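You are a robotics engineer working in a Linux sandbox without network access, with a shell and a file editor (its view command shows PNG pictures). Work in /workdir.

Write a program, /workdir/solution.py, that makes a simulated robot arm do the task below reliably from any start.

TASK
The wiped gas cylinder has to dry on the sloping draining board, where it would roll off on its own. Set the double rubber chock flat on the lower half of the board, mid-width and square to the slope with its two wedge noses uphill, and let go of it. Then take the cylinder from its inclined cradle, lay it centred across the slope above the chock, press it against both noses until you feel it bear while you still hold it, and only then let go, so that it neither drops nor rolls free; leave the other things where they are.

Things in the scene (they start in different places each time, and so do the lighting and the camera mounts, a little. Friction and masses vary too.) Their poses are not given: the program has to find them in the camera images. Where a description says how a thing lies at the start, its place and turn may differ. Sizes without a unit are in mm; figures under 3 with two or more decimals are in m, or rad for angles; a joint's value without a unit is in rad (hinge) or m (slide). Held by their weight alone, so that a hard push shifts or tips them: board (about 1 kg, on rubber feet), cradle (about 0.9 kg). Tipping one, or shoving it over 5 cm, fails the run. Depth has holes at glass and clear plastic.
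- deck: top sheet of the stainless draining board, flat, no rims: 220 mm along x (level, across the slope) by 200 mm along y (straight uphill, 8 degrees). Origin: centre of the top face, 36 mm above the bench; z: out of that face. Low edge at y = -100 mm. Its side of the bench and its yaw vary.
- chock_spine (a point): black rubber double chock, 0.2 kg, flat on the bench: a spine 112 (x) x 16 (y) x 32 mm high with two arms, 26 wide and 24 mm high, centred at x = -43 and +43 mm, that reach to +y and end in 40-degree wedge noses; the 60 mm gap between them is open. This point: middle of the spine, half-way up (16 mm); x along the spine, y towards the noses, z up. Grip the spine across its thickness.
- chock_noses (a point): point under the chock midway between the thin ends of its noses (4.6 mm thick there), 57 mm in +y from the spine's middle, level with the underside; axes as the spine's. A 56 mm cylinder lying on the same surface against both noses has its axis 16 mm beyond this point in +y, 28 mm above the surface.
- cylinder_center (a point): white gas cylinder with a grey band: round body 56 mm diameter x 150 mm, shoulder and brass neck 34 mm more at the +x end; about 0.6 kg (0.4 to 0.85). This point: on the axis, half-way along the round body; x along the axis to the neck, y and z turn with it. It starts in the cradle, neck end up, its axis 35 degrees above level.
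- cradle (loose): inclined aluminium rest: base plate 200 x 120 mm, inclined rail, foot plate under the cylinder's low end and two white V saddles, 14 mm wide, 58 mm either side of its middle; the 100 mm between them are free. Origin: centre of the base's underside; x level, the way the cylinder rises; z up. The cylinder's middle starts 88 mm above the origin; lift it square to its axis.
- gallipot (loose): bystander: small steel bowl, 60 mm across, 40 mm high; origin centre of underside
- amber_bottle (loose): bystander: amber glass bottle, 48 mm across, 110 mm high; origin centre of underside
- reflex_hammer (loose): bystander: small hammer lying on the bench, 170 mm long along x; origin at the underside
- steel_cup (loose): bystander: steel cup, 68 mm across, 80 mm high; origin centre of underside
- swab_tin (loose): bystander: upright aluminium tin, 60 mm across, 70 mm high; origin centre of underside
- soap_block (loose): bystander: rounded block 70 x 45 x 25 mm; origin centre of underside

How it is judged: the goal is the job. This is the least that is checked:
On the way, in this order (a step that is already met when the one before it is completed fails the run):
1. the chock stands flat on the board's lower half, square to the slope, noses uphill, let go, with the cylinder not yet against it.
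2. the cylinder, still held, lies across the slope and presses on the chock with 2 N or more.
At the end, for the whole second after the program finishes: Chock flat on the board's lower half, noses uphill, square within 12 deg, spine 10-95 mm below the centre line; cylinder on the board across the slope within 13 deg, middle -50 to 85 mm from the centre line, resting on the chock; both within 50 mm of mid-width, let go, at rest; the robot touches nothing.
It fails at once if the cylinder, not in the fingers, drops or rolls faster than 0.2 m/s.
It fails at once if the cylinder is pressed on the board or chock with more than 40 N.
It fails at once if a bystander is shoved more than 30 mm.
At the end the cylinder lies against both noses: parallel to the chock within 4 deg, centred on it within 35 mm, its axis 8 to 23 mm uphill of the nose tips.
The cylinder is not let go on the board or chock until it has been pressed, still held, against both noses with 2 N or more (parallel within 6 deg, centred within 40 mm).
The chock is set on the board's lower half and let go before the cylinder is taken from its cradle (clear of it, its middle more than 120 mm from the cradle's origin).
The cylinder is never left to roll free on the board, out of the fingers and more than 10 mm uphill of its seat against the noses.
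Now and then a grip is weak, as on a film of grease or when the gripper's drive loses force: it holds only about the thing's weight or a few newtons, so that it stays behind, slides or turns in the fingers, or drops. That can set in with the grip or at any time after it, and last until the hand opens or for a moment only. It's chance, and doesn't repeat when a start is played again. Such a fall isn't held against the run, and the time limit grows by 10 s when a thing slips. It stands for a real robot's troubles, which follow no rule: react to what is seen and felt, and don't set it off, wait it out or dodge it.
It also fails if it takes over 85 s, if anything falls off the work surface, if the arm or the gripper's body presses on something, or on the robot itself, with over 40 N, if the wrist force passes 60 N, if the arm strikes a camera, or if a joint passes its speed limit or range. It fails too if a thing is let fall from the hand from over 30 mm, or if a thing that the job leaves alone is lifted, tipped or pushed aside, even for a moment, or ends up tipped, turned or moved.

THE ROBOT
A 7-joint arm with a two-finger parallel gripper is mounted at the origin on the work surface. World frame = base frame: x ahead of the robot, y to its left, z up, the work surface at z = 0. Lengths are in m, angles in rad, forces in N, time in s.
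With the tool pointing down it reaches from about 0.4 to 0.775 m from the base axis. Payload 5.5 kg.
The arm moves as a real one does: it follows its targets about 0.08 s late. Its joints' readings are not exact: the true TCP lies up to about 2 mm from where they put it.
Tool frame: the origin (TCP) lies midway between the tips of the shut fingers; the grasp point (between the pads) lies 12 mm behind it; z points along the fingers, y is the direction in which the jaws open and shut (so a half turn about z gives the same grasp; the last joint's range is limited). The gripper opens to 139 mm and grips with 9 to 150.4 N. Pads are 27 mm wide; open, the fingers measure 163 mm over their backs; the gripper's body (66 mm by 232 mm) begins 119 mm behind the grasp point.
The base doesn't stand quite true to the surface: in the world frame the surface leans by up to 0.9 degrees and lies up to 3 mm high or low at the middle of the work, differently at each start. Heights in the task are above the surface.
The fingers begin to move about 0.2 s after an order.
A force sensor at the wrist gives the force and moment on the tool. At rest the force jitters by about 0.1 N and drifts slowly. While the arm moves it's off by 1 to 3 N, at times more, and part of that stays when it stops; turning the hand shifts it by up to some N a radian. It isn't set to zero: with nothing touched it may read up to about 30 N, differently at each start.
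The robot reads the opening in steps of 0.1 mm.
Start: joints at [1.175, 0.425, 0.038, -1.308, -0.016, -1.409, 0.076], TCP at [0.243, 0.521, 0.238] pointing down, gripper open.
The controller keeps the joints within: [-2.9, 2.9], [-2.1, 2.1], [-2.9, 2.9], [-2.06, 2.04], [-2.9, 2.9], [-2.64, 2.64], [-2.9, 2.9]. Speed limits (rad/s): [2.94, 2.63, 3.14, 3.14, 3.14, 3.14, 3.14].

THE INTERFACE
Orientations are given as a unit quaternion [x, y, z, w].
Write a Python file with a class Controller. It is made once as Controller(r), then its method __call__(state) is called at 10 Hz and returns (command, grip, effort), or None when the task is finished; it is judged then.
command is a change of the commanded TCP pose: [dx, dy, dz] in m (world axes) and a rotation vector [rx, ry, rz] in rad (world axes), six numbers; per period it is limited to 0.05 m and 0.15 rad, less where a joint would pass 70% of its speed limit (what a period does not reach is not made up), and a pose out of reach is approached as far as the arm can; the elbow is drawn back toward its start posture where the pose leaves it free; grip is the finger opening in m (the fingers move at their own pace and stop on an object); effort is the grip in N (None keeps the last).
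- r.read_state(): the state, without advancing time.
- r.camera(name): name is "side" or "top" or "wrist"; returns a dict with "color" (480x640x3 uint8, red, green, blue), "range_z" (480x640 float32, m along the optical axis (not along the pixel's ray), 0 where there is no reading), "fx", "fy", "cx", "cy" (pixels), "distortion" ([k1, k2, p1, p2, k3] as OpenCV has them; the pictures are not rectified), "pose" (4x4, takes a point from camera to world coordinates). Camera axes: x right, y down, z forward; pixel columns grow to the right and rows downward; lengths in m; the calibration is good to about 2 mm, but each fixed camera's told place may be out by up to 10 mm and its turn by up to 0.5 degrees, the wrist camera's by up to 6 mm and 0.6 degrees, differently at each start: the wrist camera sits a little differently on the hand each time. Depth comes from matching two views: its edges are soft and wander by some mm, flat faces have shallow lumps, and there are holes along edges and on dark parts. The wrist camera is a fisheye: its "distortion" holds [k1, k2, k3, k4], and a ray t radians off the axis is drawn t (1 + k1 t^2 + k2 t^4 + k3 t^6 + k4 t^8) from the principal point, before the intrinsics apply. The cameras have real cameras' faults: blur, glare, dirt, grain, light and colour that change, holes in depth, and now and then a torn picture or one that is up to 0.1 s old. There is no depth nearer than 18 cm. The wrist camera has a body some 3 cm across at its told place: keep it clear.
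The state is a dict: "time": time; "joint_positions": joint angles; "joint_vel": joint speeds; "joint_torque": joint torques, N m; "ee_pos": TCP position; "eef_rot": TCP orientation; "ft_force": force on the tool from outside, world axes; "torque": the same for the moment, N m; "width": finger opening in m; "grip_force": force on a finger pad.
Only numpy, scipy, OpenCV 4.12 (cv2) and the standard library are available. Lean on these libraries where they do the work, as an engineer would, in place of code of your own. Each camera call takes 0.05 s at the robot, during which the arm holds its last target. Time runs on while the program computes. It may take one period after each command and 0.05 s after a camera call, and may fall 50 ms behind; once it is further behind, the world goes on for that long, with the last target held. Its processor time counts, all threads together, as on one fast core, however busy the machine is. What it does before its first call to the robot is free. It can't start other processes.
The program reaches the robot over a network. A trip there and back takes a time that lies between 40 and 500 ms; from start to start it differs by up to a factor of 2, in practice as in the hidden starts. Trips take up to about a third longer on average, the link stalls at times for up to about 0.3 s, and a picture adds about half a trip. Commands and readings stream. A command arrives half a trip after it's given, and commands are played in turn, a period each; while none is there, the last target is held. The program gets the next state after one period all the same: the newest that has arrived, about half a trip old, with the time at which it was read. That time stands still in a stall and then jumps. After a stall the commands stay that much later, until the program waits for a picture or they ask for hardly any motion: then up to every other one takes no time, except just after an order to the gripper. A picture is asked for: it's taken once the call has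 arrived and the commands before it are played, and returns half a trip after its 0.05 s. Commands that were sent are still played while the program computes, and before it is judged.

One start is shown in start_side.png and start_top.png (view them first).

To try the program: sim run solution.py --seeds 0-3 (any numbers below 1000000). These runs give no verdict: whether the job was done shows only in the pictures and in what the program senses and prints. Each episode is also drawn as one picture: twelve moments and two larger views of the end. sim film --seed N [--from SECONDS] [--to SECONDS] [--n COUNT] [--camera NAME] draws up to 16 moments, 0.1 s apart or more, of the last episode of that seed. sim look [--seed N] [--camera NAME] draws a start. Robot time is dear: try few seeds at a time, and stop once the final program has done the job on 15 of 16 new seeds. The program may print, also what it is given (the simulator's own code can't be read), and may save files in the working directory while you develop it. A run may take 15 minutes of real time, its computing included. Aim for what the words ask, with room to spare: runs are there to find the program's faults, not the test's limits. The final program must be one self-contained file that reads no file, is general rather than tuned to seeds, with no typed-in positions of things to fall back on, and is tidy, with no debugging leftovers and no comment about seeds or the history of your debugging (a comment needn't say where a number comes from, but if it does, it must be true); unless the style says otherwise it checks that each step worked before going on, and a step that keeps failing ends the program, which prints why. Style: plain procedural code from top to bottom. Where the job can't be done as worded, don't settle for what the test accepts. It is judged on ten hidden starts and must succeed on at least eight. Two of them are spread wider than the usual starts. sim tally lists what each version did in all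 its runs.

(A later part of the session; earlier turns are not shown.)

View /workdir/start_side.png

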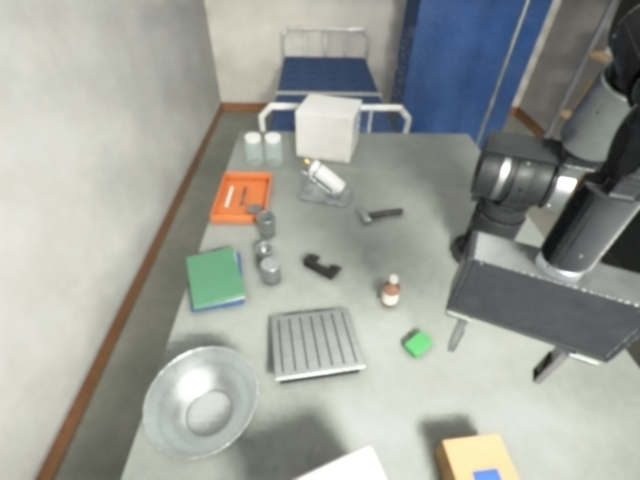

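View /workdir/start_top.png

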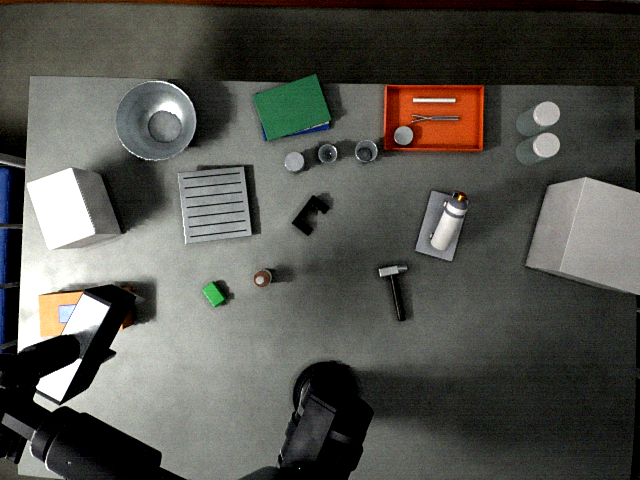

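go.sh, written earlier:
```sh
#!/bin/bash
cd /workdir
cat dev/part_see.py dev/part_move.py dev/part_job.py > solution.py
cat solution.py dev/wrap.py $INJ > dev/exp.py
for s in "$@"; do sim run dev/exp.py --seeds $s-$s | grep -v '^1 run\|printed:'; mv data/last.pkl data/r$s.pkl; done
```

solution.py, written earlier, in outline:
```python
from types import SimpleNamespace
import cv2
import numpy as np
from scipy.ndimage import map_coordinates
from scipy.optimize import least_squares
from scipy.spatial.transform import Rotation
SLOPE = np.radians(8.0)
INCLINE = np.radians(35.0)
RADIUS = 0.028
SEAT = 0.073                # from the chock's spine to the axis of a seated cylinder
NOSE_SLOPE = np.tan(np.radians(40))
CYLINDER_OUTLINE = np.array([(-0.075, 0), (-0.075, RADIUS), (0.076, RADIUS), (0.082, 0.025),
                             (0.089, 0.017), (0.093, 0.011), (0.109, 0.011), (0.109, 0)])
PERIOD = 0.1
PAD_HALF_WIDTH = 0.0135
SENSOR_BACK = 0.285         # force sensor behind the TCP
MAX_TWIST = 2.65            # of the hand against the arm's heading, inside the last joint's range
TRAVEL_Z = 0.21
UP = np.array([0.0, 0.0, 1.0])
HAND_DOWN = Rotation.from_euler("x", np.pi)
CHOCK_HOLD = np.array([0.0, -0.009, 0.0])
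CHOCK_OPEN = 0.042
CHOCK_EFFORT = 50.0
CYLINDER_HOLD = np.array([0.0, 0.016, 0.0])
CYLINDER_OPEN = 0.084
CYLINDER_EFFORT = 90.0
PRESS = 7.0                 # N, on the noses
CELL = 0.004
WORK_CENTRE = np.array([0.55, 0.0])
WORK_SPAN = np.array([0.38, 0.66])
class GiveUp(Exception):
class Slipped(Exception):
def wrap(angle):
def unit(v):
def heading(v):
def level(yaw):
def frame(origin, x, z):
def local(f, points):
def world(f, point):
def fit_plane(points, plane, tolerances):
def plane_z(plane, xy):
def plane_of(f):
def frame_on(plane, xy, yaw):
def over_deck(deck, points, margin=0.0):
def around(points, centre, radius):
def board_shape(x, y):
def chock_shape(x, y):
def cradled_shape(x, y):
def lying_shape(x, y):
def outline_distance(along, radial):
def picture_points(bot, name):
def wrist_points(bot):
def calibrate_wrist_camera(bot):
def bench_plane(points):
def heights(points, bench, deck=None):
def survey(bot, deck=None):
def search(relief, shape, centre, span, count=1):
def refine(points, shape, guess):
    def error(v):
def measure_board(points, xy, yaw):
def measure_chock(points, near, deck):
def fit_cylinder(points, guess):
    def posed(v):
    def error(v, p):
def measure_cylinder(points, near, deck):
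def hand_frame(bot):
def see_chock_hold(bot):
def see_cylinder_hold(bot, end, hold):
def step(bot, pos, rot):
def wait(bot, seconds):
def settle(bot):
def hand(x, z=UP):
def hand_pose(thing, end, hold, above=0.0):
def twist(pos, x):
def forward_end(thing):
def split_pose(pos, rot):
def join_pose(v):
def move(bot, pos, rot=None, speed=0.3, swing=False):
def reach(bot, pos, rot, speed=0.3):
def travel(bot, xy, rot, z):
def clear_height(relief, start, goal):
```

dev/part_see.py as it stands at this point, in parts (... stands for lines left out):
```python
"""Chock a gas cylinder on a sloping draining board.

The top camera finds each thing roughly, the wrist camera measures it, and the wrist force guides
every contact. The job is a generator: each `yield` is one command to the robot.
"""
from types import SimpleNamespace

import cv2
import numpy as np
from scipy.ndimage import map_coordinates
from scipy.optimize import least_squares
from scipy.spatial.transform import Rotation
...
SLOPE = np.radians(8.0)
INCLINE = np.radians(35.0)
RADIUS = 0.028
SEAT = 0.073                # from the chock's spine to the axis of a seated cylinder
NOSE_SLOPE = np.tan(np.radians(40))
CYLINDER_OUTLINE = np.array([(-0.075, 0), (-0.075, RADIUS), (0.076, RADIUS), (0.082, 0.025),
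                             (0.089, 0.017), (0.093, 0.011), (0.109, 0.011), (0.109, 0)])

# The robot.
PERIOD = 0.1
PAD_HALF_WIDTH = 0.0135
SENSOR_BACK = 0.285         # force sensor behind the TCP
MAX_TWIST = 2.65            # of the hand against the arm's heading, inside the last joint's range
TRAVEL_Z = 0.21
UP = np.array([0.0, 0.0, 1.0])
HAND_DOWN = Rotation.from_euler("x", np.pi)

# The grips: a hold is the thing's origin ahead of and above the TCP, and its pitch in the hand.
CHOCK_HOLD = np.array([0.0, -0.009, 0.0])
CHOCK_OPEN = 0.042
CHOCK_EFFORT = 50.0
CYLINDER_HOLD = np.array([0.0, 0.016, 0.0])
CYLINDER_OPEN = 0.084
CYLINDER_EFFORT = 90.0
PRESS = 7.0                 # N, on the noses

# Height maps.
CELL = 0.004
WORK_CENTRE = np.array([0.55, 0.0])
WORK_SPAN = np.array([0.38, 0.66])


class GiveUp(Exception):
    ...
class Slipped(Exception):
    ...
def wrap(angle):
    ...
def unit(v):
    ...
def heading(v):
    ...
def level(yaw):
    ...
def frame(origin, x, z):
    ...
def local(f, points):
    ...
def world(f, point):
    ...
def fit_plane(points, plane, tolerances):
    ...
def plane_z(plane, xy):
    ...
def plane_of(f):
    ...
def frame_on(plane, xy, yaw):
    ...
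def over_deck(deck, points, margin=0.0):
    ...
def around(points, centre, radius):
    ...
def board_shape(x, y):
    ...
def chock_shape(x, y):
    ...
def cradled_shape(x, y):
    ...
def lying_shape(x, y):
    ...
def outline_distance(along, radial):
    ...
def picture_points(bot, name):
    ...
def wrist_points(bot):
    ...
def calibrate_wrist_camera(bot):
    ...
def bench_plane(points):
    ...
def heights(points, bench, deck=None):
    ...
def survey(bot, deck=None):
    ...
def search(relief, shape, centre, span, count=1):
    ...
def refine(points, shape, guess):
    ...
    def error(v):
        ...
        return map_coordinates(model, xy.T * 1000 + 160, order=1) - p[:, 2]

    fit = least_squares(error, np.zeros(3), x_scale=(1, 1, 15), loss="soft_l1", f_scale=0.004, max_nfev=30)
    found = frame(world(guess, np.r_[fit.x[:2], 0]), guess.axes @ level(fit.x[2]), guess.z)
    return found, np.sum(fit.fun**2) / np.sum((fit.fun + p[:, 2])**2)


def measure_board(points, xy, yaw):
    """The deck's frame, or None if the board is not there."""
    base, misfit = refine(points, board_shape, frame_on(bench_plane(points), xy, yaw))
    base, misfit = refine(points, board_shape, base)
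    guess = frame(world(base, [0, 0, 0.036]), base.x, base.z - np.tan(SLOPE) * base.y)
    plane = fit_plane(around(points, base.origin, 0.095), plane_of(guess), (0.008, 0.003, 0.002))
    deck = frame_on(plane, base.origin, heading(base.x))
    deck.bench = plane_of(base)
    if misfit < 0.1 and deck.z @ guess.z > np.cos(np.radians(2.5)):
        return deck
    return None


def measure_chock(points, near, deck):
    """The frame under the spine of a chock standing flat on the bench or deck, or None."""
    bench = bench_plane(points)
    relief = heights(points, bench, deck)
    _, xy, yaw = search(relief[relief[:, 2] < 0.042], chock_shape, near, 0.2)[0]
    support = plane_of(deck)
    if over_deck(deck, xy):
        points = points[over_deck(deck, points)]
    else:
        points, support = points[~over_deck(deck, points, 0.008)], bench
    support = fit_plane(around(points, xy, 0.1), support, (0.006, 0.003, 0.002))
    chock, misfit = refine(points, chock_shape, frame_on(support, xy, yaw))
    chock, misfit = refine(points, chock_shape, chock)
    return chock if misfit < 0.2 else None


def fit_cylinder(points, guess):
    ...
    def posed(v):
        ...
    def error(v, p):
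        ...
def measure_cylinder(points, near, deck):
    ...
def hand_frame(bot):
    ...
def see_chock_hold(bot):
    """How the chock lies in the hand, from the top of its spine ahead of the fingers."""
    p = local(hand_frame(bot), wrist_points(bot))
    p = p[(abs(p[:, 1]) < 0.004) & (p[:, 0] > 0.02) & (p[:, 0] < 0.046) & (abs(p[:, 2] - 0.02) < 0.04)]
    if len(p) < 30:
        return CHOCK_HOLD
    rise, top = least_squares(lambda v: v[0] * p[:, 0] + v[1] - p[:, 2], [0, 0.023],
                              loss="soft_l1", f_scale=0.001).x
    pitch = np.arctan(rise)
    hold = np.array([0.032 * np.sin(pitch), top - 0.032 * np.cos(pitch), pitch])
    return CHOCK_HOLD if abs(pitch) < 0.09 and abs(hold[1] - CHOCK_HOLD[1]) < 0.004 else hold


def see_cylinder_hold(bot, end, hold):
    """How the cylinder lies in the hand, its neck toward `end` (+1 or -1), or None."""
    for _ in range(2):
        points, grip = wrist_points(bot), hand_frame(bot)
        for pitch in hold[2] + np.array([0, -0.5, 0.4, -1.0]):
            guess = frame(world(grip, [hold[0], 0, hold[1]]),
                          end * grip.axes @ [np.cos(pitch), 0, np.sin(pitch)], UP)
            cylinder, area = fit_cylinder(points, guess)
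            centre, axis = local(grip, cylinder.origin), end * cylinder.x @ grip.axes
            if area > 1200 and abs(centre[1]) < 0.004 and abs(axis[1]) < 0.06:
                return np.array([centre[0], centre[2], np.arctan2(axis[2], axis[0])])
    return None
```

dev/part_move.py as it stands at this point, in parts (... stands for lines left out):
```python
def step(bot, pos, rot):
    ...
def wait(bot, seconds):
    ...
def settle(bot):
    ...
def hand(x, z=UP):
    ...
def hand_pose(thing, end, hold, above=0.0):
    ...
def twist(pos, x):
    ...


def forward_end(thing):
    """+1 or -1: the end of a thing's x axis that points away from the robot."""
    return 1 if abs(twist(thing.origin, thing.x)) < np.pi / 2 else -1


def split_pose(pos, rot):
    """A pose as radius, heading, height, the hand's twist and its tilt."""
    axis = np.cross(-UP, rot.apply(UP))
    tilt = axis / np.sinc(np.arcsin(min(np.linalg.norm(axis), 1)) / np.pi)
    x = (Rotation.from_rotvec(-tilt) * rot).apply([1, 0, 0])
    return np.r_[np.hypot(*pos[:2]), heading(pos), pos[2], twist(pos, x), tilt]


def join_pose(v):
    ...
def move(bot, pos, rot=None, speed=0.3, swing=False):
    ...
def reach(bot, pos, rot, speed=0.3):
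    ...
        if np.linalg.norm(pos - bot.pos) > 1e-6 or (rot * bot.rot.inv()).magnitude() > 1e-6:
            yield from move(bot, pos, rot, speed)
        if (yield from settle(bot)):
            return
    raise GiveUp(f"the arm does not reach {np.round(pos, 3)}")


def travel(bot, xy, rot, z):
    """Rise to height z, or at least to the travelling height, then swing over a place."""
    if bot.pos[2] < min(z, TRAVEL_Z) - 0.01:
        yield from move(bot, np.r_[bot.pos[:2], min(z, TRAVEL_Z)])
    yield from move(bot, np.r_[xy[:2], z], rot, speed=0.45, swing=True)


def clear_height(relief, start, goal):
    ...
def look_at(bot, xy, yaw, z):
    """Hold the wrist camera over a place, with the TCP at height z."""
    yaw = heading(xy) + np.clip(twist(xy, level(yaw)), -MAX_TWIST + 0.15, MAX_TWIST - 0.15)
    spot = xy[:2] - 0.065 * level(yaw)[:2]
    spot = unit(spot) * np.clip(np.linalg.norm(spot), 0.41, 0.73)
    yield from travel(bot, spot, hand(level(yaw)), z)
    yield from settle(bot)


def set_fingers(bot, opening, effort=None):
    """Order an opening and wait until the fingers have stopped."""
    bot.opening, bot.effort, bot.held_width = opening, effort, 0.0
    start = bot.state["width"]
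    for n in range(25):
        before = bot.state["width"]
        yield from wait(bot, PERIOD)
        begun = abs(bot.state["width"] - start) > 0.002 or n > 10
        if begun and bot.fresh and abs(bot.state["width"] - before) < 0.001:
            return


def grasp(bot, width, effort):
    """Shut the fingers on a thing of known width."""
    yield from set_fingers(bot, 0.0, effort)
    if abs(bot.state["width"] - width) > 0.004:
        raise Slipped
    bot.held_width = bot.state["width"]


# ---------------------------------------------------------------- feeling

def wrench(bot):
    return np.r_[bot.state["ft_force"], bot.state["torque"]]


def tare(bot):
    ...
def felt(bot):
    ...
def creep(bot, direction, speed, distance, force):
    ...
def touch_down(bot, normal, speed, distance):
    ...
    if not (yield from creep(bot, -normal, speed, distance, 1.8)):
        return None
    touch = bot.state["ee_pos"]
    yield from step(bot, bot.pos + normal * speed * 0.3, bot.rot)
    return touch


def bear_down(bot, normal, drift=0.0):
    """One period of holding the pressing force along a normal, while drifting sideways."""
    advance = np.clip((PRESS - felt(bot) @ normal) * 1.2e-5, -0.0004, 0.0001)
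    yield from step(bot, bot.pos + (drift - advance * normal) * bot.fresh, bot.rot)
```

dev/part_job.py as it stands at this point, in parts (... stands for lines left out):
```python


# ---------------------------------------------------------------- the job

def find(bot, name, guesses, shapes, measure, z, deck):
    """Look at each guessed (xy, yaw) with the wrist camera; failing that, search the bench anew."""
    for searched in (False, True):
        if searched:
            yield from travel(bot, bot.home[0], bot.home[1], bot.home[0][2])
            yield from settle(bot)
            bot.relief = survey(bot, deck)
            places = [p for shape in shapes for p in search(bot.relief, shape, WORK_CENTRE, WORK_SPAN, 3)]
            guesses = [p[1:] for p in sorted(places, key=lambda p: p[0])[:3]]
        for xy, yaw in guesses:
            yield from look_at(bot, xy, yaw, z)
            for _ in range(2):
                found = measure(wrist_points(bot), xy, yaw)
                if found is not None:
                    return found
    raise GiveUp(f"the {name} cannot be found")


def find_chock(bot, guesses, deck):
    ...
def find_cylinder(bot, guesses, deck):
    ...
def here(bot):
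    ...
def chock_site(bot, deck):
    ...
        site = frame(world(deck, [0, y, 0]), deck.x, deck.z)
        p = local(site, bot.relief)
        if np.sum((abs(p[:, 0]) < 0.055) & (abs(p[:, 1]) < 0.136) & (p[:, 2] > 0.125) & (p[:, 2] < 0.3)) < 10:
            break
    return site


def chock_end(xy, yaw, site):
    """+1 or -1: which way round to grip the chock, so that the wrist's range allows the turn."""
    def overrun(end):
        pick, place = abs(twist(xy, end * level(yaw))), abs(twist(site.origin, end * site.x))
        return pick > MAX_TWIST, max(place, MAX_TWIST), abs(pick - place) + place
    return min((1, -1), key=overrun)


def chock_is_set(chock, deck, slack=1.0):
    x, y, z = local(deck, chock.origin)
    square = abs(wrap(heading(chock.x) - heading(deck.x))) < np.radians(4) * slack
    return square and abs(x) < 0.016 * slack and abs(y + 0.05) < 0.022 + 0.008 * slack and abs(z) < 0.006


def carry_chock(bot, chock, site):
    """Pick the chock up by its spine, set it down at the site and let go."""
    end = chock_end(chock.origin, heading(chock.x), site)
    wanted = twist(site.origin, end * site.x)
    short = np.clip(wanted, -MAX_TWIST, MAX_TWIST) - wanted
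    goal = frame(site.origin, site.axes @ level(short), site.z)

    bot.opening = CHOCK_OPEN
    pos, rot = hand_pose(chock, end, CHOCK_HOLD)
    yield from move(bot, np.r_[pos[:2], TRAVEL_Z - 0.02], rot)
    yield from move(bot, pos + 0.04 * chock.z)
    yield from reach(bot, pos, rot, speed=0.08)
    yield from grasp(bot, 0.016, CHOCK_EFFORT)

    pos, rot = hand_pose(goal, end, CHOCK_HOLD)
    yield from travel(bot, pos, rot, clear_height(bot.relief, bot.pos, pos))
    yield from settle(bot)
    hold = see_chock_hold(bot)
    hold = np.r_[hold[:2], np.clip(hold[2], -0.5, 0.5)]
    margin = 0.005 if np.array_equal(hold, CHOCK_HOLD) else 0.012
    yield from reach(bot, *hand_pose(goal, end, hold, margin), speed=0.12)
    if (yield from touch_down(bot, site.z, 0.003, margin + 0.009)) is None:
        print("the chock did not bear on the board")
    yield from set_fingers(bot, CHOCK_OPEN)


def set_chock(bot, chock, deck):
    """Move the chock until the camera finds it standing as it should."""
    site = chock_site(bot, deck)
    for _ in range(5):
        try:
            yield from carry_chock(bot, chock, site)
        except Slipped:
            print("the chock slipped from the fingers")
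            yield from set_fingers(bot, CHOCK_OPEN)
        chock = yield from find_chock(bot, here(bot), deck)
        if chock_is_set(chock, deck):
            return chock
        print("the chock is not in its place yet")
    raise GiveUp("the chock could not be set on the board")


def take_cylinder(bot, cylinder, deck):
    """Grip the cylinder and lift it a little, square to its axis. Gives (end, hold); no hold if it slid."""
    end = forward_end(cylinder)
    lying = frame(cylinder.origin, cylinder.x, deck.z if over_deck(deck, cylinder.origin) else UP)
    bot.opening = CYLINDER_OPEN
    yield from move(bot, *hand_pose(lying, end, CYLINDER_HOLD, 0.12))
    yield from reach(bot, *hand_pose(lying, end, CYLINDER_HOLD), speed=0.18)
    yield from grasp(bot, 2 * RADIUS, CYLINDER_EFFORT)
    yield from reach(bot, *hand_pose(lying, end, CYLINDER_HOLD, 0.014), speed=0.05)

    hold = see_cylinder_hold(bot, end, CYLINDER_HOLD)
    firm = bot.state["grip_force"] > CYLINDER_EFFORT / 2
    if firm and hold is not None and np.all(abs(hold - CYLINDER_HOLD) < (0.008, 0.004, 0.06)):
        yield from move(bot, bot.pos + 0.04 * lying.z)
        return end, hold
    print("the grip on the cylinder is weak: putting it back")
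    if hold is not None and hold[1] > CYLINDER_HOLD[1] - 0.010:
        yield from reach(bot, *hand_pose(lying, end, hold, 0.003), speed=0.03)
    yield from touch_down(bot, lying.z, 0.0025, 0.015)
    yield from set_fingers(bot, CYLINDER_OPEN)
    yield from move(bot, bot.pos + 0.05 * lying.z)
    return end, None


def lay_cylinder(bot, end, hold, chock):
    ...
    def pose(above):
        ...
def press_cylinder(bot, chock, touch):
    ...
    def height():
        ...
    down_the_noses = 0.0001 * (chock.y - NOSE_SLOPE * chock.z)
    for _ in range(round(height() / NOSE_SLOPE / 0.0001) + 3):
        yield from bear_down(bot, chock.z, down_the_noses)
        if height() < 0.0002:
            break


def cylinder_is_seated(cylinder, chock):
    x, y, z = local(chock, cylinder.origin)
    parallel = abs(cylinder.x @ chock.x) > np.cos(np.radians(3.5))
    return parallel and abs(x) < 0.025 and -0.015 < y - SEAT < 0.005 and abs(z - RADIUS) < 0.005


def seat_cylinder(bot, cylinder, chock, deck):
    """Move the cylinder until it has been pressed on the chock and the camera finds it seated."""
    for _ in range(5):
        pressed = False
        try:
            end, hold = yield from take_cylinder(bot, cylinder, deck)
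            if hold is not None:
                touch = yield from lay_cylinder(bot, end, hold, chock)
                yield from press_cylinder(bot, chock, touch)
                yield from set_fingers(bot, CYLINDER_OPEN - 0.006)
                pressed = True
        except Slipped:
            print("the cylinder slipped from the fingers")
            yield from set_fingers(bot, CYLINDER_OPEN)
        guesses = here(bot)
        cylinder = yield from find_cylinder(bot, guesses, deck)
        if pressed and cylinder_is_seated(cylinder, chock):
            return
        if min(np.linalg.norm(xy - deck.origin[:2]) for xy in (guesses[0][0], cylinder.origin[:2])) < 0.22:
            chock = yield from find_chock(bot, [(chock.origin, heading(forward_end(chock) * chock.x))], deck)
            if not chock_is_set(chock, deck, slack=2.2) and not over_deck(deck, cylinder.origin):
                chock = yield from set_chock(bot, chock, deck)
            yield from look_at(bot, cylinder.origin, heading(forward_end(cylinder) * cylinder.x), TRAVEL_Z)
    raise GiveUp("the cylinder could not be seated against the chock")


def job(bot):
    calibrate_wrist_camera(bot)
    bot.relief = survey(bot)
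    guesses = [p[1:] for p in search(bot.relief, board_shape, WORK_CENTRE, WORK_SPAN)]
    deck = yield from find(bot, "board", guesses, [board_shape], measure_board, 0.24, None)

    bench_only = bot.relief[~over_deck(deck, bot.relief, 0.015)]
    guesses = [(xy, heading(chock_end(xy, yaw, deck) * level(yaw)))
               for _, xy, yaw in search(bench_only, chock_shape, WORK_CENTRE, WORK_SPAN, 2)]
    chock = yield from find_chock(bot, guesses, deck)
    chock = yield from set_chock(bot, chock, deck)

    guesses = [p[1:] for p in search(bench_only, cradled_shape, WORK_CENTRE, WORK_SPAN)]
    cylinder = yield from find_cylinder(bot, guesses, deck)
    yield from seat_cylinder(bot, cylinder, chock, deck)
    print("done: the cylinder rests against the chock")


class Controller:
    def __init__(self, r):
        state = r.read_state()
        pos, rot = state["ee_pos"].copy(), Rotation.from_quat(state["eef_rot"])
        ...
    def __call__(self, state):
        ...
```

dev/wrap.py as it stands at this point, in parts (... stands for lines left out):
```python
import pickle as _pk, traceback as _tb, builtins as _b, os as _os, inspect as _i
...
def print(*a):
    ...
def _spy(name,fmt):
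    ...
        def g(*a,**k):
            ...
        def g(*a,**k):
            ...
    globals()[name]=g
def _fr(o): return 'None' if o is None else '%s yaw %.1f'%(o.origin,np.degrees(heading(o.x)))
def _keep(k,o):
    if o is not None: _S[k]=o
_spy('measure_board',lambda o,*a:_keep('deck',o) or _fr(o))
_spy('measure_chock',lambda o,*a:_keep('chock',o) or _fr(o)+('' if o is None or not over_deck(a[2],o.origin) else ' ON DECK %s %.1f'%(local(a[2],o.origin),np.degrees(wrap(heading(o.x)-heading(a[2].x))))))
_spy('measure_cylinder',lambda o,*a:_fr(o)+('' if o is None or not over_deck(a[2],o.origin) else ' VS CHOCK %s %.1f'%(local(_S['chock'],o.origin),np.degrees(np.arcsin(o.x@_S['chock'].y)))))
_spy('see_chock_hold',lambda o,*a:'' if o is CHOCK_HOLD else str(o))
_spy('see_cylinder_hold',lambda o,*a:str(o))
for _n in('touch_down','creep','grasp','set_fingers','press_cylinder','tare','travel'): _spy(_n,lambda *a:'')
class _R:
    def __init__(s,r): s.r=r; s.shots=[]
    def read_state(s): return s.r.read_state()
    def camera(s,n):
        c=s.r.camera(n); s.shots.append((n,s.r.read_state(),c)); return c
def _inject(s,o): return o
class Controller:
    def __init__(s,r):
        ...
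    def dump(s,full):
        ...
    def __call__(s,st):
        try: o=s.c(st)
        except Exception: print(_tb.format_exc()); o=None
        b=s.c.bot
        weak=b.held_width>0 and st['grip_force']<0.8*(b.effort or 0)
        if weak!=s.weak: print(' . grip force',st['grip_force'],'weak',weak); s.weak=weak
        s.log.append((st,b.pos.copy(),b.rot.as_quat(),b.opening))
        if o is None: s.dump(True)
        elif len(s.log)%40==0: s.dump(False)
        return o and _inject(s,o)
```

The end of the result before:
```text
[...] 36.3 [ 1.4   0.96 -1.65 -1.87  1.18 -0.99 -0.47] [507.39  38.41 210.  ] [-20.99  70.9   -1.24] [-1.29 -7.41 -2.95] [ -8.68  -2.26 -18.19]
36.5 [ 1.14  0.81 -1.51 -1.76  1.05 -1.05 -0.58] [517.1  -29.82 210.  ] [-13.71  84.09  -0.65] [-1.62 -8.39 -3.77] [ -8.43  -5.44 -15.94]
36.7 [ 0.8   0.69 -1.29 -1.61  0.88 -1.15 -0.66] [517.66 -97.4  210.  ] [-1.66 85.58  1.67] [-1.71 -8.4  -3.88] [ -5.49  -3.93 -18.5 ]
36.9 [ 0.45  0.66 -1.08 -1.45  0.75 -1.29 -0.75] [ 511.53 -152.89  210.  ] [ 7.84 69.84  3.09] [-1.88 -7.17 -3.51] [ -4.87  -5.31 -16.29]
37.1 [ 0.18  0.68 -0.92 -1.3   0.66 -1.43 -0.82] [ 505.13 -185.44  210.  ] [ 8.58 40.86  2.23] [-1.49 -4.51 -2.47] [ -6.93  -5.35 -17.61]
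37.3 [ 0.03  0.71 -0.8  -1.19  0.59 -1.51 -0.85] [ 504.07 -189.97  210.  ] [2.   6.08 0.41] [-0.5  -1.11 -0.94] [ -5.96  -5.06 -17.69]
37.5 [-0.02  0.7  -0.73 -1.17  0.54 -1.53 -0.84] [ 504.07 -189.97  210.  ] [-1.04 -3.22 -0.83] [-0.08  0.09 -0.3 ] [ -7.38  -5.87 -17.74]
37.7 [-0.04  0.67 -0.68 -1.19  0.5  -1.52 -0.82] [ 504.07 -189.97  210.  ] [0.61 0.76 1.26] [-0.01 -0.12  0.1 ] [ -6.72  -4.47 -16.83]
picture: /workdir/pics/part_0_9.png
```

```bash
cd /workdir; cat > dev/t9.py <<'E'
import pickle,numpy as np,sys,time
sys.path.insert(0,'.')
from solution import *
np.set_printoptions(precision=2,suppress=True,linewidth=200)
AX=np.array([(0,0,1),(0,1,0),(0,0,1),(0,-1,0),(0,0,1),(0,-1,0),(0,0,1)])
LK=np.array([(0,.0992,.3235),(0,0,.467),(0,-.0761,0),(0,0,.3825),(0,-.0598,0),(0,0,.4477),(0,0,0)])
def fk(q):
    R=np.eye(3);p=np.zeros(3)
    for M,l in zip(Rotation.from_rotvec(AX*q[:,None]).as_matrix(),LK): R=R@M;p=p+R@l
    return p,R
def ik(pos,rot,q3=0):
    z=rot.apply(UP)
    def e(v):
        q=np.r_[v[:2],q3,v[2:],0];p,R=fk(q); return np.r_[p-pos,R[:,2]-z]
    f=least_squares(e,[heading(pos),.4,-1.5,0,-1.2],method='lm'); return np.r_[f.x[:2],q3,f.x[2:]] if f.cost<1e-8 else np.full(7,np.nan)
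if __name__=='__main__':
  for x,y,yaw in [(.49,.149,-7),(.49,-.149,7),(.546,-.283,-12.6),(.488,.288,10),(.495,-.353,-38),(.45,.2,20),(.46,-.25,0)]:
    c=frame(np.array([x,y,.088]),level(np.radians(yaw))+np.tan(INCLINE)*UP,UP)
    print(x,y,yaw,'r %.2f'%np.hypot(x,y),'roll -.5..0.5')
    for pt in (0,.15,.3,.45):
        print('    ',pt,np.array([ik(*hand_pose(frame(c.origin,c.x,c.z*np.cos(ro)+c.y*np.sin(ro)),1,np.array([0,.016,pt]),0))[3] for ro in(-.5,-.35,-.2,0,.2,.35,.5)]))
  for x,y,yaw in [(.62,.24,-10),(.616,-.31,3),(.53,.4,-10),(.53,-.36,-10),(.5,-.19,8),(.64,.3,15),(.64,-.3,-15)]:
    c=frame(np.array([x,y,.065]),level(np.radians(yaw)),UP-np.tan(SLOPE)*level(np.radians(yaw+90)))
    print('board',x,y,yaw,*[np.array([ik(*hand_pose(c,1,np.array([0,.016,pt]),ab))[3] for pt in(0,.15,.3,.45)]) for ab in (0,.07,.15)])
E
python3 dev/t9.py
```

```text
0.49 0.149 -7 r 0.51 roll -.5..0.5
     0 [-2.66 -2.6  -2.36 -2.53 -2.37 -2.22 -2.06]
     0.15 [-2.24 -2.26   nan -2.38 -2.22 -2.08 -1.93]
     0.3 [-2.09 -2.13 -2.17 -2.15 -2.05 -1.93 -1.8 ]
     0.45 [-1.94 -1.97 -1.98 -1.95 -1.87 -1.77 -1.65]
0.49 -0.149 7 r 0.51 roll -.5..0.5
     0 [-1.81 -1.96 -2.09 -2.24 -2.51 -2.42 -2.4 ]
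     0.15 [-1.72 -1.87 -2.   -2.16   nan -2.52 -2.54]
     0.3 [-1.63 -1.77 -1.89 -2.05 -2.23 -2.34 -2.36]
     0.45 [-1.52 -1.65 -1.77 -1.92 -2.05 -2.12 -2.14]
0.546 -0.283 -12.6 r 0.61 roll -.5..0.5
     0 [-1.69 -1.82 -1.94 -2.06   nan -2.37 -2.36]
     0.15 [-1.57 -1.7  -1.82 -1.97 -2.2  -2.24 -2.2 ]
     0.3 [-1.43 -1.56 -1.68 -1.82 -1.95 -2.   -1.99]
     0.45 [-1.28 -1.41 -1.52 -1.64 -1.73 -1.77 -1.77]
0.488 0.288 10 r 0.57 roll -.5..0.5
     0 [-2.24 -2.49   nan -2.42 -2.28 -2.14 -1.98]
     0.15 [-2.09 -2.12 -2.21 -2.25 -2.11 -1.98 -1.84]
     0.3 [-1.94 -1.98 -2.01 -2.01 -1.92 -1.81 -1.68]
     0.45 [-1.78 -1.81 -1.83 -1.8  -1.73 -1.63 -1.51]
0.495 -0.353 -38 r 0.61 roll -.5..0.5
     0 [-1.94 -2.02 -2.08   nan -2.34 -2.27 -2.17]
     0.15 [-1.8  -1.89 -1.96 -2.11 -2.15 -2.09 -2.  ]
     0.3 [-1.65 -1.74 -1.81 -1.89 -1.91 -1.87 -1.8 ]
     0.45 [-1.49 -1.57 -1.63 -1.68 -1.69 -1.65 -1.59]
0.45 0.2 20 r 0.49 roll -.5..0.5
     0 [-2.22 -2.3  -2.62   nan -2.6  -2.53 -2.41]
     0.15 [-2.09 -2.17 -2.24 -2.47 -2.45 -2.37 -2.26]
     0.3 [-1.96 -2.04 -2.11 -2.2  -2.22 -2.17 -2.09]
     0.45 [-1.82 -1.9  -1.96 -2.01 -2.02 -1.98 -1.91]
0.46 -0.25 0 r 0.52 roll -.5..0.5
     0 [-1.72 -1.87 -2.02 -2.18 -2.31 -2.44 -2.42]
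     0.15 [-1.64 -1.79 -1.93 -2.1  -2.32 -2.47 -2.54]
     0.3 [-1.55 -1.7  -1.83 -2.   -2.19 -2.33 -2.37]
     0.45 [-1.45 -1.59 -1.72 -1.88 -2.02 -2.11 -2.16]
board 0.62 0.24 -10 [-1.36 -1.13 -0.86 -0.49] [-1.3  -1.06 -0.78 -0.39] [-1.18 -0.94 -0.64 -0.08]
board 0.616 -0.31 3 [-1.01 -0.74 -0.28   nan] [-0.89 -0.58   nan   nan] [-0.68 -0.19   nan   nan]
board 0.53 0.4 -10 [-1.42 -1.22 -1.01 -0.75] [-1.36 -1.17 -0.95 -0.7 ] [-1.26 -1.06 -0.84 -0.57]
board 0.53 -0.36 -10 [-1.24 -1.01 -0.73 -0.25] [-1.14 -0.9  -0.58   nan] [-0.98 -0.7  -0.25   nan]
board 0.5 -0.19 8 [-1.6  -1.43 -1.25 -1.06] [-1.5  -1.34 -1.16 -0.96] [-1.36 -1.19 -1.01 -0.8 ]
board 0.64 0.3 15 [-1.11 -0.8  -0.29   nan] [-1.03 -0.69   nan   nan] [-0.88 -0.48   nan   nan]
board 0.64 -0.3 -15 [-1.02 -0.68   nan   nan] [-0.91 -0.54   nan   nan] [-0.73 -0.16   nan   nan]
```

```bash
cd /workdir; python3 - <<'E'
import re
def sub(s,a,b):
    assert s.count(a)==1,(s.count(a),a); return s.replace(a,b)
def between(s,a,b,new):
    i=s.index(a); j=s.index(b,i); return s[:i]+new+s[j:]
s=open('dev/part_see.py').read()
s=sub(s,"MAX_TWIST = 2.65 ","MAX_TWIST = 2.76 ")
s=sub(s,'''HAND_DOWN = Rotation.from_euler("x", np.pi)
''','''HAND_DOWN = Rotation.from_euler("x", np.pi)
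# Axes of joints 1 to 6 and the link after each, fitted to the robot's own readings.
JOINT_AXES = np.array([(0, 0, 1), (0, 1, 0), (0, 0, 1), (0, -1, 0), (0, 0, 1), (0, -1, 0)])
LINKS = np.array([(0, 0.0992, 0.3235), (0, 0, 0.467), (0, -0.0761, 0),
                  (0, 0, 0.3825), (0, -0.0598, 0), (0, 0, 0.4477)])
ELBOW_BENDS = (0.35, 2.02)  # the range of the elbow that is used
''')
s=sub(s,"CYLINDER_HOLD = np.array([0.0, 0.016, 0.0])\n","CYLINDER_DEPTH = 0.016\n")
s=sub(s,"CYLINDER_EFFORT = 90.0\n","CYLINDER_EFFORT = 90.0\nLAYING_EFFORT = 35.0        # light enough for the cylinder to level itself on what it touches\n")
s=between(s,"def measure_board","    base, misfit = refine(points, board_shape, base)",'''def measure_board(points, near, _):
    """The deck's frame, with the bench's plane under it, or None if the board is not there."""
    bench = bench_plane(points)
    _, xy, yaw = search(heights(points, bench), board_shape, near, 0.2)[0]
    base, _ = refine(points, board_shape, frame_on(bench, xy, yaw))
''')
s=sub(s,"deck.bench = plane_of(base)","deck.bench = bench")
s=sub(s,"    chock, misfit = refine(points, chock_shape, frame_on(support, xy, yaw))","    chock, _ = refine(points, chock_shape, frame_on(support, xy, yaw))")
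s=sub(s,'''    support = plane_of(deck)
    if over_deck(deck, xy):
        points = points[over_deck(deck, points)]
''','''    if over_deck(deck, xy):
        points, support = points[over_deck(deck, points)], plane_of(deck)
''')
s=sub(s,'''    hold = np.array([0.032 * np.sin(pitch), top - 0.032 * np.cos(pitch), pitch])
    return CHOCK_HOLD if abs(pitch) < 0.09 and abs(hold[1] - CHOCK_HOLD[1]) < 0.004 else hold
''','''    pitch = pitch if 0.07 < abs(pitch) < 0.6 else 0.0
    height = top + (rise - np.tan(pitch)) * 0.033 - 0.032 / np.cos(pitch)
    return np.array([0.0, min(height, CHOCK_HOLD[1] + 0.003), pitch])
''')
s=sub(s,'''            if area > 1200 and abs(centre[1]) < 0.004 and abs(axis[1]) < 0.06:
                return np.array([centre[0], centre[2], np.arctan2(axis[2], axis[0])])
''','''            if area > 1000 and abs(centre[1]) < 0.004 and abs(axis[1]) < 0.08:
                seen = np.array([centre[0], centre[2], np.arctan2(axis[2], axis[0])])
                if area > 3200:
                    return seen
                # Its end is too near the camera to be seen, so a slide along the axis does not show.
                along = np.array([np.cos(seen[2]), np.sin(seen[2]), 0])
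                seen -= (seen - hold) @ along * along
                return seen if np.any(abs(seen - hold) > (0.003, 0.003, 0.04)) else hold
''')
s=sub(s,'''    """How the cylinder lies in the hand, its neck toward `end` (+1 or -1), or None."""''','''    """How the cylinder, last held as `hold` with its neck toward `end` (+1 or -1), lies now, or None."""''')
open('dev/part_see.py','w').write(s)

s=open('dev/part_move.py').read()
s=sub(s,'''def split_pose(''','''def forward_yaw(xy, yaw):
    return yaw if abs(twist(xy, level(yaw))) < np.pi / 2 else yaw + np.pi


def elbow_overrun(pos, rot):
    """How far, in rad, a pose would take the elbow out of its range with the arm in its usual posture."""
    def error(v):
        tip, axes = np.zeros(3), np.eye(3)
        for turn, link in zip(Rotation.from_rotvec(JOINT_AXES * np.insert(v, 2, 0)[:, None]).as_matrix(), LINKS):
            axes = axes @ turn
            tip = tip + axes @ link
        return np.r_[tip - pos, axes[:, 2] - fingers]

    fingers = rot.apply(UP)
    fit = least_squares(error, [heading(pos), 0.4, -1.5, 0, -1.2], method="lm", max_nfev=120)
    bend = -fit.x[2]
    return abs(bend - np.clip(bend, *ELBOW_BENDS)) + 10 * np.linalg.norm(fit.fun) * (fit.cost > 1e-8)


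def split_pose(''')
s=sub(s,"def travel(bot, xy, rot, z):","def travel(bot, xy, rot, z, speed=0.45):")
s=sub(s,"rot, speed=0.45, swing=True)","rot, speed, swing=True)")
s=sub(s,"-MAX_TWIST + 0.15, MAX_TWIST - 0.15)","-MAX_TWIST, MAX_TWIST)")
s=sub(s,'''    yaw = heading(xy) + np.clip(twist(xy, level(yaw)), -MAX_TWIST, MAX_TWIST)
    spot = xy[:2] - 0.065 * level(yaw)[:2]
    spot = unit(spot) * np.clip(np.linalg.norm(spot), 0.41, 0.73)
''','''    spot = xy[:2] - 0.065 * level(yaw)[:2]
    spot = unit(spot) * np.clip(np.linalg.norm(spot), 0.41, 0.73)
    yaw = heading(spot) + np.clip(twist(spot, level(yaw)), -MAX_TWIST, MAX_TWIST)
''')
s=between(s,"def set_fingers","# ---------------------------------------------------------------- feeling",'''def release(bot, opening):
    """Open the fingers and wait until they are there."""
    bot.opening, bot.held_width = opening, 0.0
    yield from wait(bot, 0.4)
    for _ in range(20):
        if abs(bot.state["width"] - opening) < 0.004:
            return
        yield from wait(bot, PERIOD)
    raise GiveUp("the fingers do not open")


def grasp(bot, width, effort):
    """Shut the fingers on a thing of known width."""
    bot.opening, bot.effort = 0.0, effort
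    for _ in range(20):
        before = bot.state["width"]
        yield from wait(bot, PERIOD)
        if bot.fresh and before < width + 0.004 and abs(bot.state["width"] - before) < 0.002:
            break
    if abs(bot.state["width"] - width) > 0.004:
        raise Slipped
    bot.held_width = bot.state["width"]


''')
s=between(s,"def bear_down","\x00" if False else "    advance =",'''def lift_off(bot, normal, touch, gap):
    """Raise the held thing until it hangs a gap above where it touched. True if it hangs free."""
    yield from step(bot, bot.pos + (gap - (bot.pos - touch) @ normal) * normal, bot.rot)
    yield from wait(bot, 0.3)
    for n in range(20):
        if (bot.state["ee_pos"] - touch) @ normal > 0.7 * gap and felt(bot) @ normal < 2.0:
            return True
        yield from step(bot, bot.pos + 0.00015 * normal * (bot.fresh and n > 2), bot.rot)
    return False


def bear_down(bot, normal, drift=0.0):
    """One period of holding the pressing force along a normal, while drifting sideways."""
''')
s=sub(s,'''    advance = np.clip((PRESS - felt(bot) @ normal) * 1.2e-5, -0.0004, 0.0001)
''','''    lack = PRESS - felt(bot) @ normal
    advance = max(lack * (1.5e-5 if lack > 0 else 2.5e-5), -0.0005)
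''')
open('dev/part_move.py','w').write(s)

s=open('dev/part_job.py').read()
s=between(s,"def find(bot","def here(",'''def find(bot, name, guesses, shapes, measure, z, deck=None):
    """Look at each guessed (xy, yaw) with the wrist camera; failing that, search the bench anew."""
    for search_anew in (False, True):
        if search_anew:
            yield from travel(bot, *bot.home, bot.home[0][2])
            yield from settle(bot)
            guesses = likely_places(survey(bot, deck), shapes, 3)
        for xy, yaw in guesses:
            yield from look_at(bot, xy, yaw, z)
            for _ in range(2):
                found = measure(wrist_points(bot), xy, deck)
                if found is not None:
                    return found
    raise GiveUp(f"the {name} cannot be found")


def likely_places(relief, shapes, count):
    places = [place for shape in shapes for place in search(relief, shape, WORK_CENTRE, WORK_SPAN, count)]
    return [(xy, forward_yaw(xy, yaw)) for _, xy, yaw in sorted(places, key=lambda place: place[0])[:count]]


def place_of(thing):
    return [(thing.origin[:2], forward_yaw(thing.origin, heading(thing.x)))]


def find_chock(bot, guesses, deck):
    return (yield from find(bot, "chock, standing flat,", guesses, [chock_shape], measure_chock, TRAVEL_Z, deck))


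def find_cylinder(bot, guesses, deck):
    """The cylinder once it lies still under the camera, with the points seen around it."""
    for _ in range(8):
        first = yield from find(bot, "cylinder", guesses, [cradled_shape, lying_shape], measure_cylinder, 0.24, deck)
        points = wrist_points(bot)
        cylinder, area = fit_cylinder(points, first)
        still = area > 5000 and np.linalg.norm(local(first, cylinder.origin)[1:]) < 0.002
        if still and np.linalg.norm(cylinder.origin[:2] - bot.pos[:2]) < 0.16:
            p = local(cylinder, around(points, cylinder.origin, 0.2))
            cylinder.others = p[outline_distance(p[:, 0], np.hypot(p[:, 1], p[:, 2])) > 0.006] @ cylinder.axes.T
            cylinder.others += cylinder.origin
            return cylinder
        guesses = place_of(first)
    raise GiveUp("the cylinder does not come to rest within reach")


''')
s=between(s,"def chock_end","def chock_is_set",'''def chock_end(xy, yaw, site):
    """+1 or -1: which way round to grip the chock, so that the wrist's range allows the turn.

    The hand may fall a little short at the pick: the closing jaws turn the chock square to them.
    """
    def overrun(end):
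        pick, place = twist(xy, end * level(yaw)), twist(site.origin, end * site.x)
        return abs(pick) > MAX_TWIST + 0.17, max(abs(place), MAX_TWIST), abs(pick - place) + abs(place)
    return min((1, -1), key=overrun)


def within_twist(thing, end):
    """A frame turned about its z axis as far as the wrist's range demands."""
    wanted = twist(thing.origin, end * thing.x)
    return frame(thing.origin, thing.axes @ level(np.clip(wanted, -MAX_TWIST, MAX_TWIST) - wanted), thing.z)


''')
s=between(s,"    wanted = twist(site.origin, end * site.x)\n    short","def set_chock",'''    chock, site = within_twist(chock, end), within_twist(site, end)

    bot.opening = CHOCK_OPEN
    pos, rot = hand_pose(chock, end, CHOCK_HOLD)
    yield from move(bot, np.r_[pos[:2], TRAVEL_Z - 0.02], rot)
    yield from reach(bot, pos + 0.035 * chock.z, rot)
    yield from reach(bot, pos, rot, speed=0.08)
    yield from grasp(bot, 0.016, CHOCK_EFFORT)

    pos, rot = hand_pose(site, end, CHOCK_HOLD)
    yield from move(bot, bot.pos + 0.012 * chock.z, speed=0.05)
    yield from travel(bot, pos, rot, clear_height(bot.relief, bot.pos, pos))
    yield from settle(bot)
    hold = see_chock_hold(bot)
    yield from reach(bot, *hand_pose(site, end, hold, 0.018), speed=0.15)
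    hold = see_chock_hold(bot)
    yield from reach(bot, *hand_pose(site, end, hold, 0.004), speed=0.04)
    if (yield from touch_down(bot, site.z, 0.003, 0.014)) is None:
        print("the chock was not felt to touch the board")
    yield from release(bot, CHOCK_OPEN)


''')
s=s.replace("set_fingers(","release(")
s=between(s,"def take_cylinder","def cylinder_is_seated",'''def bed_pose(chock, deck, hold, above):
    """The hand's pose that has the cylinder over its bed: centred on the chock, just uphill of the noses."""
    end = forward_end(chock)
    aside = hold[0] * np.cos(hold[2]) + hold[1] * np.sin(hold[2])
    aside -= np.clip(aside, -0.01, 0.01)  # the lower finger must stay between the chock's arms
    spot = world(chock, [end * aside, SEAT + 0.005, 0])
    bed = frame_on(plane_of(deck), spot, heading(chock.x))
    return hand_pose(bed, end, hold, RADIUS + above)


def choose_grip(bot, cylinder, chock, deck):
    """The squarest grip on the cylinder that is clear of other things and within reach at both ends.

    Gives the cylinder's frame rolled to face the hand, and the hold.
    """
    end = forward_end(cylinder)
    tall = bot.relief[(bot.relief[:, 2] > 0.09) & (bot.relief[:, 2] < 0.235)]
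    options = sorted(product((0, 0.15, 0.3, 0.45), (0, -0.18, 0.18, -0.35, 0.35), (0, -0.022, 0.022)),
                     key=lambda option: 1.5 * option[0] + abs(option[1]) + 50 * abs(option[2]))
    best = None
    for pitch, roll, along in options:
        rolled = frame(cylinder.origin, cylinder.x, cylinder.z * np.cos(roll) + cylinder.y * np.sin(roll))
        hold = np.array([along * np.cos(pitch), CYLINDER_DEPTH + along * np.sin(pitch), pitch])
        pos, rot = hand_pose(rolled, end, hold)
        x, y, z = abs(np.eye(3)) @ rot.inv().apply(cylinder.others - pos).T
        fingers = (abs(x) < 0.017) & (abs(abs(y) - CYLINDER_OPEN / 2 - 0.006) < 0.009) & (z < 0.004)
        x, y, z = rot.inv().apply(np.vstack([cylinder.others, tall]) - pos).T
        body = (abs(x) < 0.048) & (abs(y) < 0.131) & (z < -0.116) & (z > -0.3)
        if fingers.sum() > 25 or body.sum() > 8 or (along and best):
            continue
        overrun = elbow_overrun(pos, rot) + elbow_overrun(*bed_pose(chock, deck, hold, 0.06))
        if best is None or overrun < best[0]:
            best = overrun, rolled, hold
        if overrun == 0:
            break
    if best is None:
        raise GiveUp("there is no room for the fingers around the cylinder")
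    return best[1:]


def take_cylinder(bot, cylinder, chock, deck):
    """Grip the cylinder and lift it, square to its axis. Gives the hold, or None if it had to be put back."""
    end = forward_end(cylinder)
    rolled, planned = choose_grip(bot, cylinder, chock, deck)
    pos, rot = hand_pose(rolled, end, planned)
    bot.opening = CYLINDER_OPEN
    yield from reach(bot, pos + 0.085 * (rolled.z + 0.7 * cylinder.x[2] * cylinder.x), rot)
    yield from reach(bot, pos, rot, speed=0.15)
    yield from grasp(bot, 2 * RADIUS, CYLINDER_EFFORT)
    yield from reach(bot, pos + 0.014 * cylinder.z, rot, speed=0.05)

    hold = see_cylinder_hold(bot, end, planned)
    firm = bot.state["grip_force"] > CYLINDER_EFFORT / 2
    if firm and hold is not None and np.all(abs(hold - planned) < (0.008, 0.004, 0.06)):
        yield from move(bot, bot.pos + 0.022 * cylinder.z)
        return hold
    print("the grip on the cylinder is weak: putting it back")
    if hold is not None and hold[1] > planned[1] - 0.009:
        pos, rot = hand_pose(rolled, end, hold)
        yield from reach(bot, pos + 0.003 * cylinder.z, rot, speed=0.03)
    yield from touch_down(bot, cylinder.z, 0.0025, 0.015)
    yield from release(bot, CYLINDER_OPEN)
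    yield from move(bot, bot.pos + 0.05 * rolled.z)
    return None


def lay_cylinder(bot, end, hold, chock, deck):
    """Lay the held cylinder on the deck just above the noses. Gives the TCP's place as it touches."""
    pos, rot = bed_pose(chock, deck, hold, 0.1)
    high = TRAVEL_Z if elbow_overrun(np.r_[pos[:2], TRAVEL_Z], rot) == 0 else pos[2]
    if bot.pos[2] < TRAVEL_Z - 0.01:
        yield from move(bot, np.r_[bot.pos[:2], TRAVEL_Z])
    yield from travel(bot, pos, rot, high, speed=0.36)
    yield from settle(bot)
    for above, speed in ((0.015, 0.22), (0.003, 0.03)):
        hold = see_cylinder_hold(bot, end, hold)
        if hold is None or abs(hold[2]) > 0.8:
            yield from wait(bot, 0.5)
            raise GiveUp("the cylinder has turned too far in the fingers to be laid down")
        yield from reach(bot, *bed_pose(chock, deck, hold, above), speed)
    bot.effort = LAYING_EFFORT
    touch = yield from touch_down(bot, deck.z, 0.002, 0.015)
    if touch is None:
        raise GiveUp("the cylinder does not touch the board")
    return touch


def press_cylinder(bot, chock, deck, touch):
    """Press the held cylinder on both noses and ease it down them into its seat. True if both bore.

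    Pushed along the deck, the light chock would slide before it bore much. So the cylinder is
    pressed down on the noses a hair above the deck, which pins the chock, and whatever force is
    felt then is the noses'.
    """
    def height():
        return (bot.state["ee_pos"] - touch) @ deck.z

    uphill = unit(chock.y - chock.y @ deck.z * deck.z)
    for attempt in range(3):
        free = yield from lift_off(bot, deck.z, touch, 0.0018)
        if attempt == 0:
            yield from creep(bot, -uphill, 0.008, 0.004, 3.0)
            if not (yield from creep(bot, -uphill, 0.005, 0.014, 1.0)):
                raise GiveUp("the cylinder does not meet the chock")
        yield from creep(bot, -uphill, 0.005, 0.003 if attempt else 0.001, 8.0)  # squares the chock to it

        loads = []
        for _ in range(35):
            yield from bear_down(bot, deck.z)
            if felt(bot) @ deck.z > 0.6 * PRESS and bot.fresh:
                loads.append(wrench(bot) - bot.zero)
            if len(loads) == 4:
                break
        if not free or len(loads) < 4 or height() < 0.0004:
            print("the cylinder came down on the deck, not on the noses")
            continue
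        force, moment = (v @ chock.axes for v in np.split(np.mean(loads, axis=0), 2))
        lever = local(chock, world(hand_frame(bot), [0, 0, SENSOR_BACK])) - [0, 0, 0.006]
        load_x = -(moment + np.cross(lever, force))[1] / force[2]
        print(f"the noses bear {np.linalg.norm(force):.1f} N, {1000 * load_x:.0f} mm off the chock's middle")
        if abs(load_x) < 0.027:
            break
    else:
        return False

    for _ in range(round(height() / NOSE_SLOPE / 0.0001) + 8):
        yield from bear_down(bot, deck.z, 0.0001 * (uphill - NOSE_SLOPE * deck.z))
        if height() < 0.0002:
            break
    return True


''')
s=between(s,"def seat_cylinder","class Controller",'''def seat_cylinder(bot, cylinder, chock, deck):
    """Move the cylinder until it has been pressed on the chock and the camera finds it seated."""
    for _ in range(5):
        pressed = False
        try:
            hold = yield from take_cylinder(bot, cylinder, chock, deck)
            if hold is not None:
                touch = yield from lay_cylinder(bot, forward_end(cylinder), hold, chock, deck)
                pressed = yield from press_cylinder(bot, chock, deck, touch)
                yield from release(bot, CYLINDER_OPEN - 0.006)
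        except Slipped:
            print("the cylinder slipped from the fingers")
            yield from release(bot, CYLINDER_OPEN)
        at_board = over_deck(deck, bot.pos, 0.1)
        cylinder = yield from find_cylinder(bot, here(bot), deck)
        if pressed and cylinder_is_seated(cylinder, chock):
            return
        if at_board:
            chock = yield from find_chock(bot, place_of(chock), deck)
            if not chock_is_set(chock, deck, slack=2.2) and not over_deck(deck, cylinder.origin):
                chock = yield from set_chock(bot, chock, deck)
            cylinder = yield from find_cylinder(bot, place_of(cylinder), deck)
    raise GiveUp("the cylinder could not be seated against the chock")


def job(bot):
    calibrate_wrist_camera(bot)
    bot.relief = survey(bot)
    deck = yield from find(bot, "board", likely_places(bot.relief, [board_shape], 1), [board_shape],
                           measure_board, 0.24)

    beside_board = bot.relief[~over_deck(deck, bot.relief, 0.015)]
    guesses = [(xy, heading(chock_end(xy, yaw, deck) * level(yaw)))
               for _, xy, yaw in search(beside_board, chock_shape, WORK_CENTRE, WORK_SPAN, 2)]
    chock = yield from find_chock(bot, guesses, deck)
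    chock = yield from set_chock(bot, chock, deck)

    cylinder = yield from find_cylinder(bot, likely_places(beside_board, [cradled_shape], 1), deck)
    yield from seat_cylinder(bot, cylinder, chock, deck)
    print("done: the cylinder rests against the chock")


''')
s=s.replace("abs(np.eye(3)) @ rot.inv()","rot.inv()")
open('dev/part_job.py','w').write(s)
s=open('dev/part_see.py').read()
s=sub(s,"from types import","from itertools import product\nfrom types import")
open('dev/part_see.py','w').write(s)
s=open('dev/wrap.py').read()
s=s.replace("'set_fingers'","'release','lift_off'").replace("_spy('see_chock_hold',lambda o,*a:'' if o is CHOCK_HOLD else str(o))","_spy('see_chock_hold',lambda o,*a:'' if np.all(abs(o-CHOCK_HOLD)<.002) else str(o))\n_spy('choose_grip',lambda o,*a:'roll %.2f hold %s'%(np.arcsin(o[0].z@a[1].y),o[1]))\n_spy('settle',lambda o,*a:'' if o else 'RESYNC')")
s=s.replace("        if o is None: s.dump(True)","""        if o is None:
            s.dump(True); Q=np.array([l[0]['joint_positions'] for l in s.log]); print(' . q4 %.2f q7 %.2f'%(Q[:,3].min(),abs(Q[:,6]).max()),'max felt %.1f'%_S.get('f',0))
        elif s.marks and np.any(b.zero) and b.effort==LAYING_EFFORT and b.held_width and np.linalg.norm(felt(b))>_S.get('f',0) and s.marks[-1][1]!='> tare': _S['f']=np.linalg.norm(felt(b))""")
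open('dev/wrap.py','w').write(s)
E
dev/go.sh 9 7 6 11
```

```text
seed 9: ran (50.13 s, 1.71 s of it while the program computed)
  peaks (forces smoothed over 0.04 s; joint_speed as a share of its limit): {'wrist_N': 9.73, 'joint_speed': 0.37}
    3.9  . measure_board [ 0.503 -0.19   0.042] yaw 8.1
    7.3  . measure_chock [ 0.636 -0.041  0.003] yaw 135.5
    15.0  . see_chock_hold [ 0.    -0.011  0.   ]
    16.3  . see_chock_hold [ 0.    -0.011  0.   ]
    22.5  . measure_chock [ 0.51  -0.246  0.034] yaw 8.2 ON DECK [-0.    -0.057  0.   ] 0.1
    25.1  . measure_cylinder [0.49  0.149 0.09 ] yaw -7.0
    25.4  . choose_grip roll -0.00 hold [0.    0.016 0.45 ]
    29.6  . see_cylinder_hold [-0.002  0.014  0.453]
    33.1  . see_cylinder_hold [-0.001  0.014  0.453]
    34.6  . see_cylinder_hold [-0.002  0.014  0.448]
    42.3 the noses bear 8.3 N, -9 mm off the chock's middle
    48.4  . measure_cylinder [ 0.502 -0.179  0.071] yaw 8.4 VS CHOCK [0.001 0.071 0.027] 0.2
    48.7 done: the cylinder rests against the chock
    48.7  . q4 -1.93 q7 2.33 max felt 15.4
seed 9 drawn, picture: /workdir/pics/film_26_9.png
seed 7: ran (51.43 s, 1.76 s of it while the program computed)
  peaks (forces smoothed over 0.04 s; joint_speed as a share of its limit): {'wrist_N': 12.28, 'joint_speed': 0.46}
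    5.8  . settle RESYNC
    5.9  . measure_board [ 0.527 -0.353  0.036] yaw -7.2
    8.9  . measure_chock [0.532 0.088 0.004] yaw 88.4
    23.6  . measure_chock [ 0.519 -0.409  0.027] yaw -7.0 ON DECK [-0.001 -0.058  0.   ] 0.2
    26.9  . measure_cylinder [0.488 0.288 0.094] yaw 1.8
    27.2  . choose_grip roll 0.00 hold [0.    0.016 0.3  ]
    31.6  . see_cylinder_hold [0.001 0.017 0.299]
    36.3  . see_cylinder_hold [0.001 0.016 0.3  ]
    38.0  . see_cylinder_hold [0.001 0.016 0.297]
    44.0 the noses bear 8.5 N, -7 mm off the chock's middle
    49.6  . measure_cylinder [ 0.535 -0.345  0.065] yaw 173.4 VS CHOCK [0.009 0.072 0.028] -0.3
    50.0 done: the cylinder rests against the chock
    50.0  . q4 -1.96 q7 1.40 max felt 16.8
seed 7 drawn, picture: /workdir/pics/film_27_7.png
seed 6: ran (48.77 s, 1.71 s of it while the program computed)
  peaks (forces smoothed over 0.04 s; joint_speed as a share of its limit): {'wrist_N': 11.88, 'joint_speed': 0.39}
    2.8  . measure_board [0.508 0.355 0.045] yaw -3.2
    4.9  . measure_chock [0.522 0.147 0.008] yaw -172.1
    20.8  . measure_chock [0.504 0.297 0.038] yaw -3.2 ON DECK [-0.    -0.058  0.001] 0.0
    25.2  . measure_cylinder [ 0.546 -0.283  0.095] yaw -12.7
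    25.5  . choose_grip roll 0.00 hold [-0.02   0.006  0.45 ]
    29.4  . see_cylinder_hold [-0.021  0.007  0.449]
    33.8  . see_cylinder_hold [-0.021  0.007  0.447]
    35.2  . see_cylinder_hold [-0.021  0.007  0.446]
    41.0 the noses bear 5.9 N, 16 mm off the chock's middle
    47.1  . measure_cylinder [0.499 0.367 0.075] yaw -2.5 VS CHOCK [-0.009  0.073  0.027] 0.7
    47.3 done: the cylinder rests against the chock
    47.3  . q4 -1.68 q7 2.65 max felt 16.4
seed 6 drawn, picture: /workdir/pics/film_28_6.png
seed 11: ran (51.92 s, 1.63 s of it while the program computed)
  peaks (forces smoothed over 0.04 s; joint_speed as a share of its limit): {'wrist_N': 10.18, 'joint_speed': 0.42}
    3.4  . measure_board [0.586 0.241 0.031] yaw -13.4
    8.1  . measure_chock [ 0.463 -0.002 -0.005] yaw 155.3
    24.5  . measure_chock [0.572 0.184 0.023] yaw -13.2 ON DECK [-0.    -0.059 -0.   ] 0.2
    27.4  . measure_cylinder [ 0.495 -0.353  0.084] yaw -38.2
    27.6  . choose_grip roll 0.00 hold [0.    0.016 0.45 ]
    31.8  . see_cylinder_hold [0.001 0.016 0.454]
    36.1  . see_cylinder_hold [0.    0.016 0.453]
    37.7  . see_cylinder_hold [0.    0.016 0.451]
    44.2 the noses bear 13.2 N, -7 mm off the chock's middle
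    50.2  . measure_cylinder [0.588 0.248 0.06 ] yaw -13.5 VS CHOCK [0.001 0.071 0.028] -0.3
    50.5 done: the cylinder rests against the chock
    50.5  . q4 -1.96 q7 2.68 max felt 16.1
seed 11 drawn, picture: /workdir/pics/film_29_11.png
```

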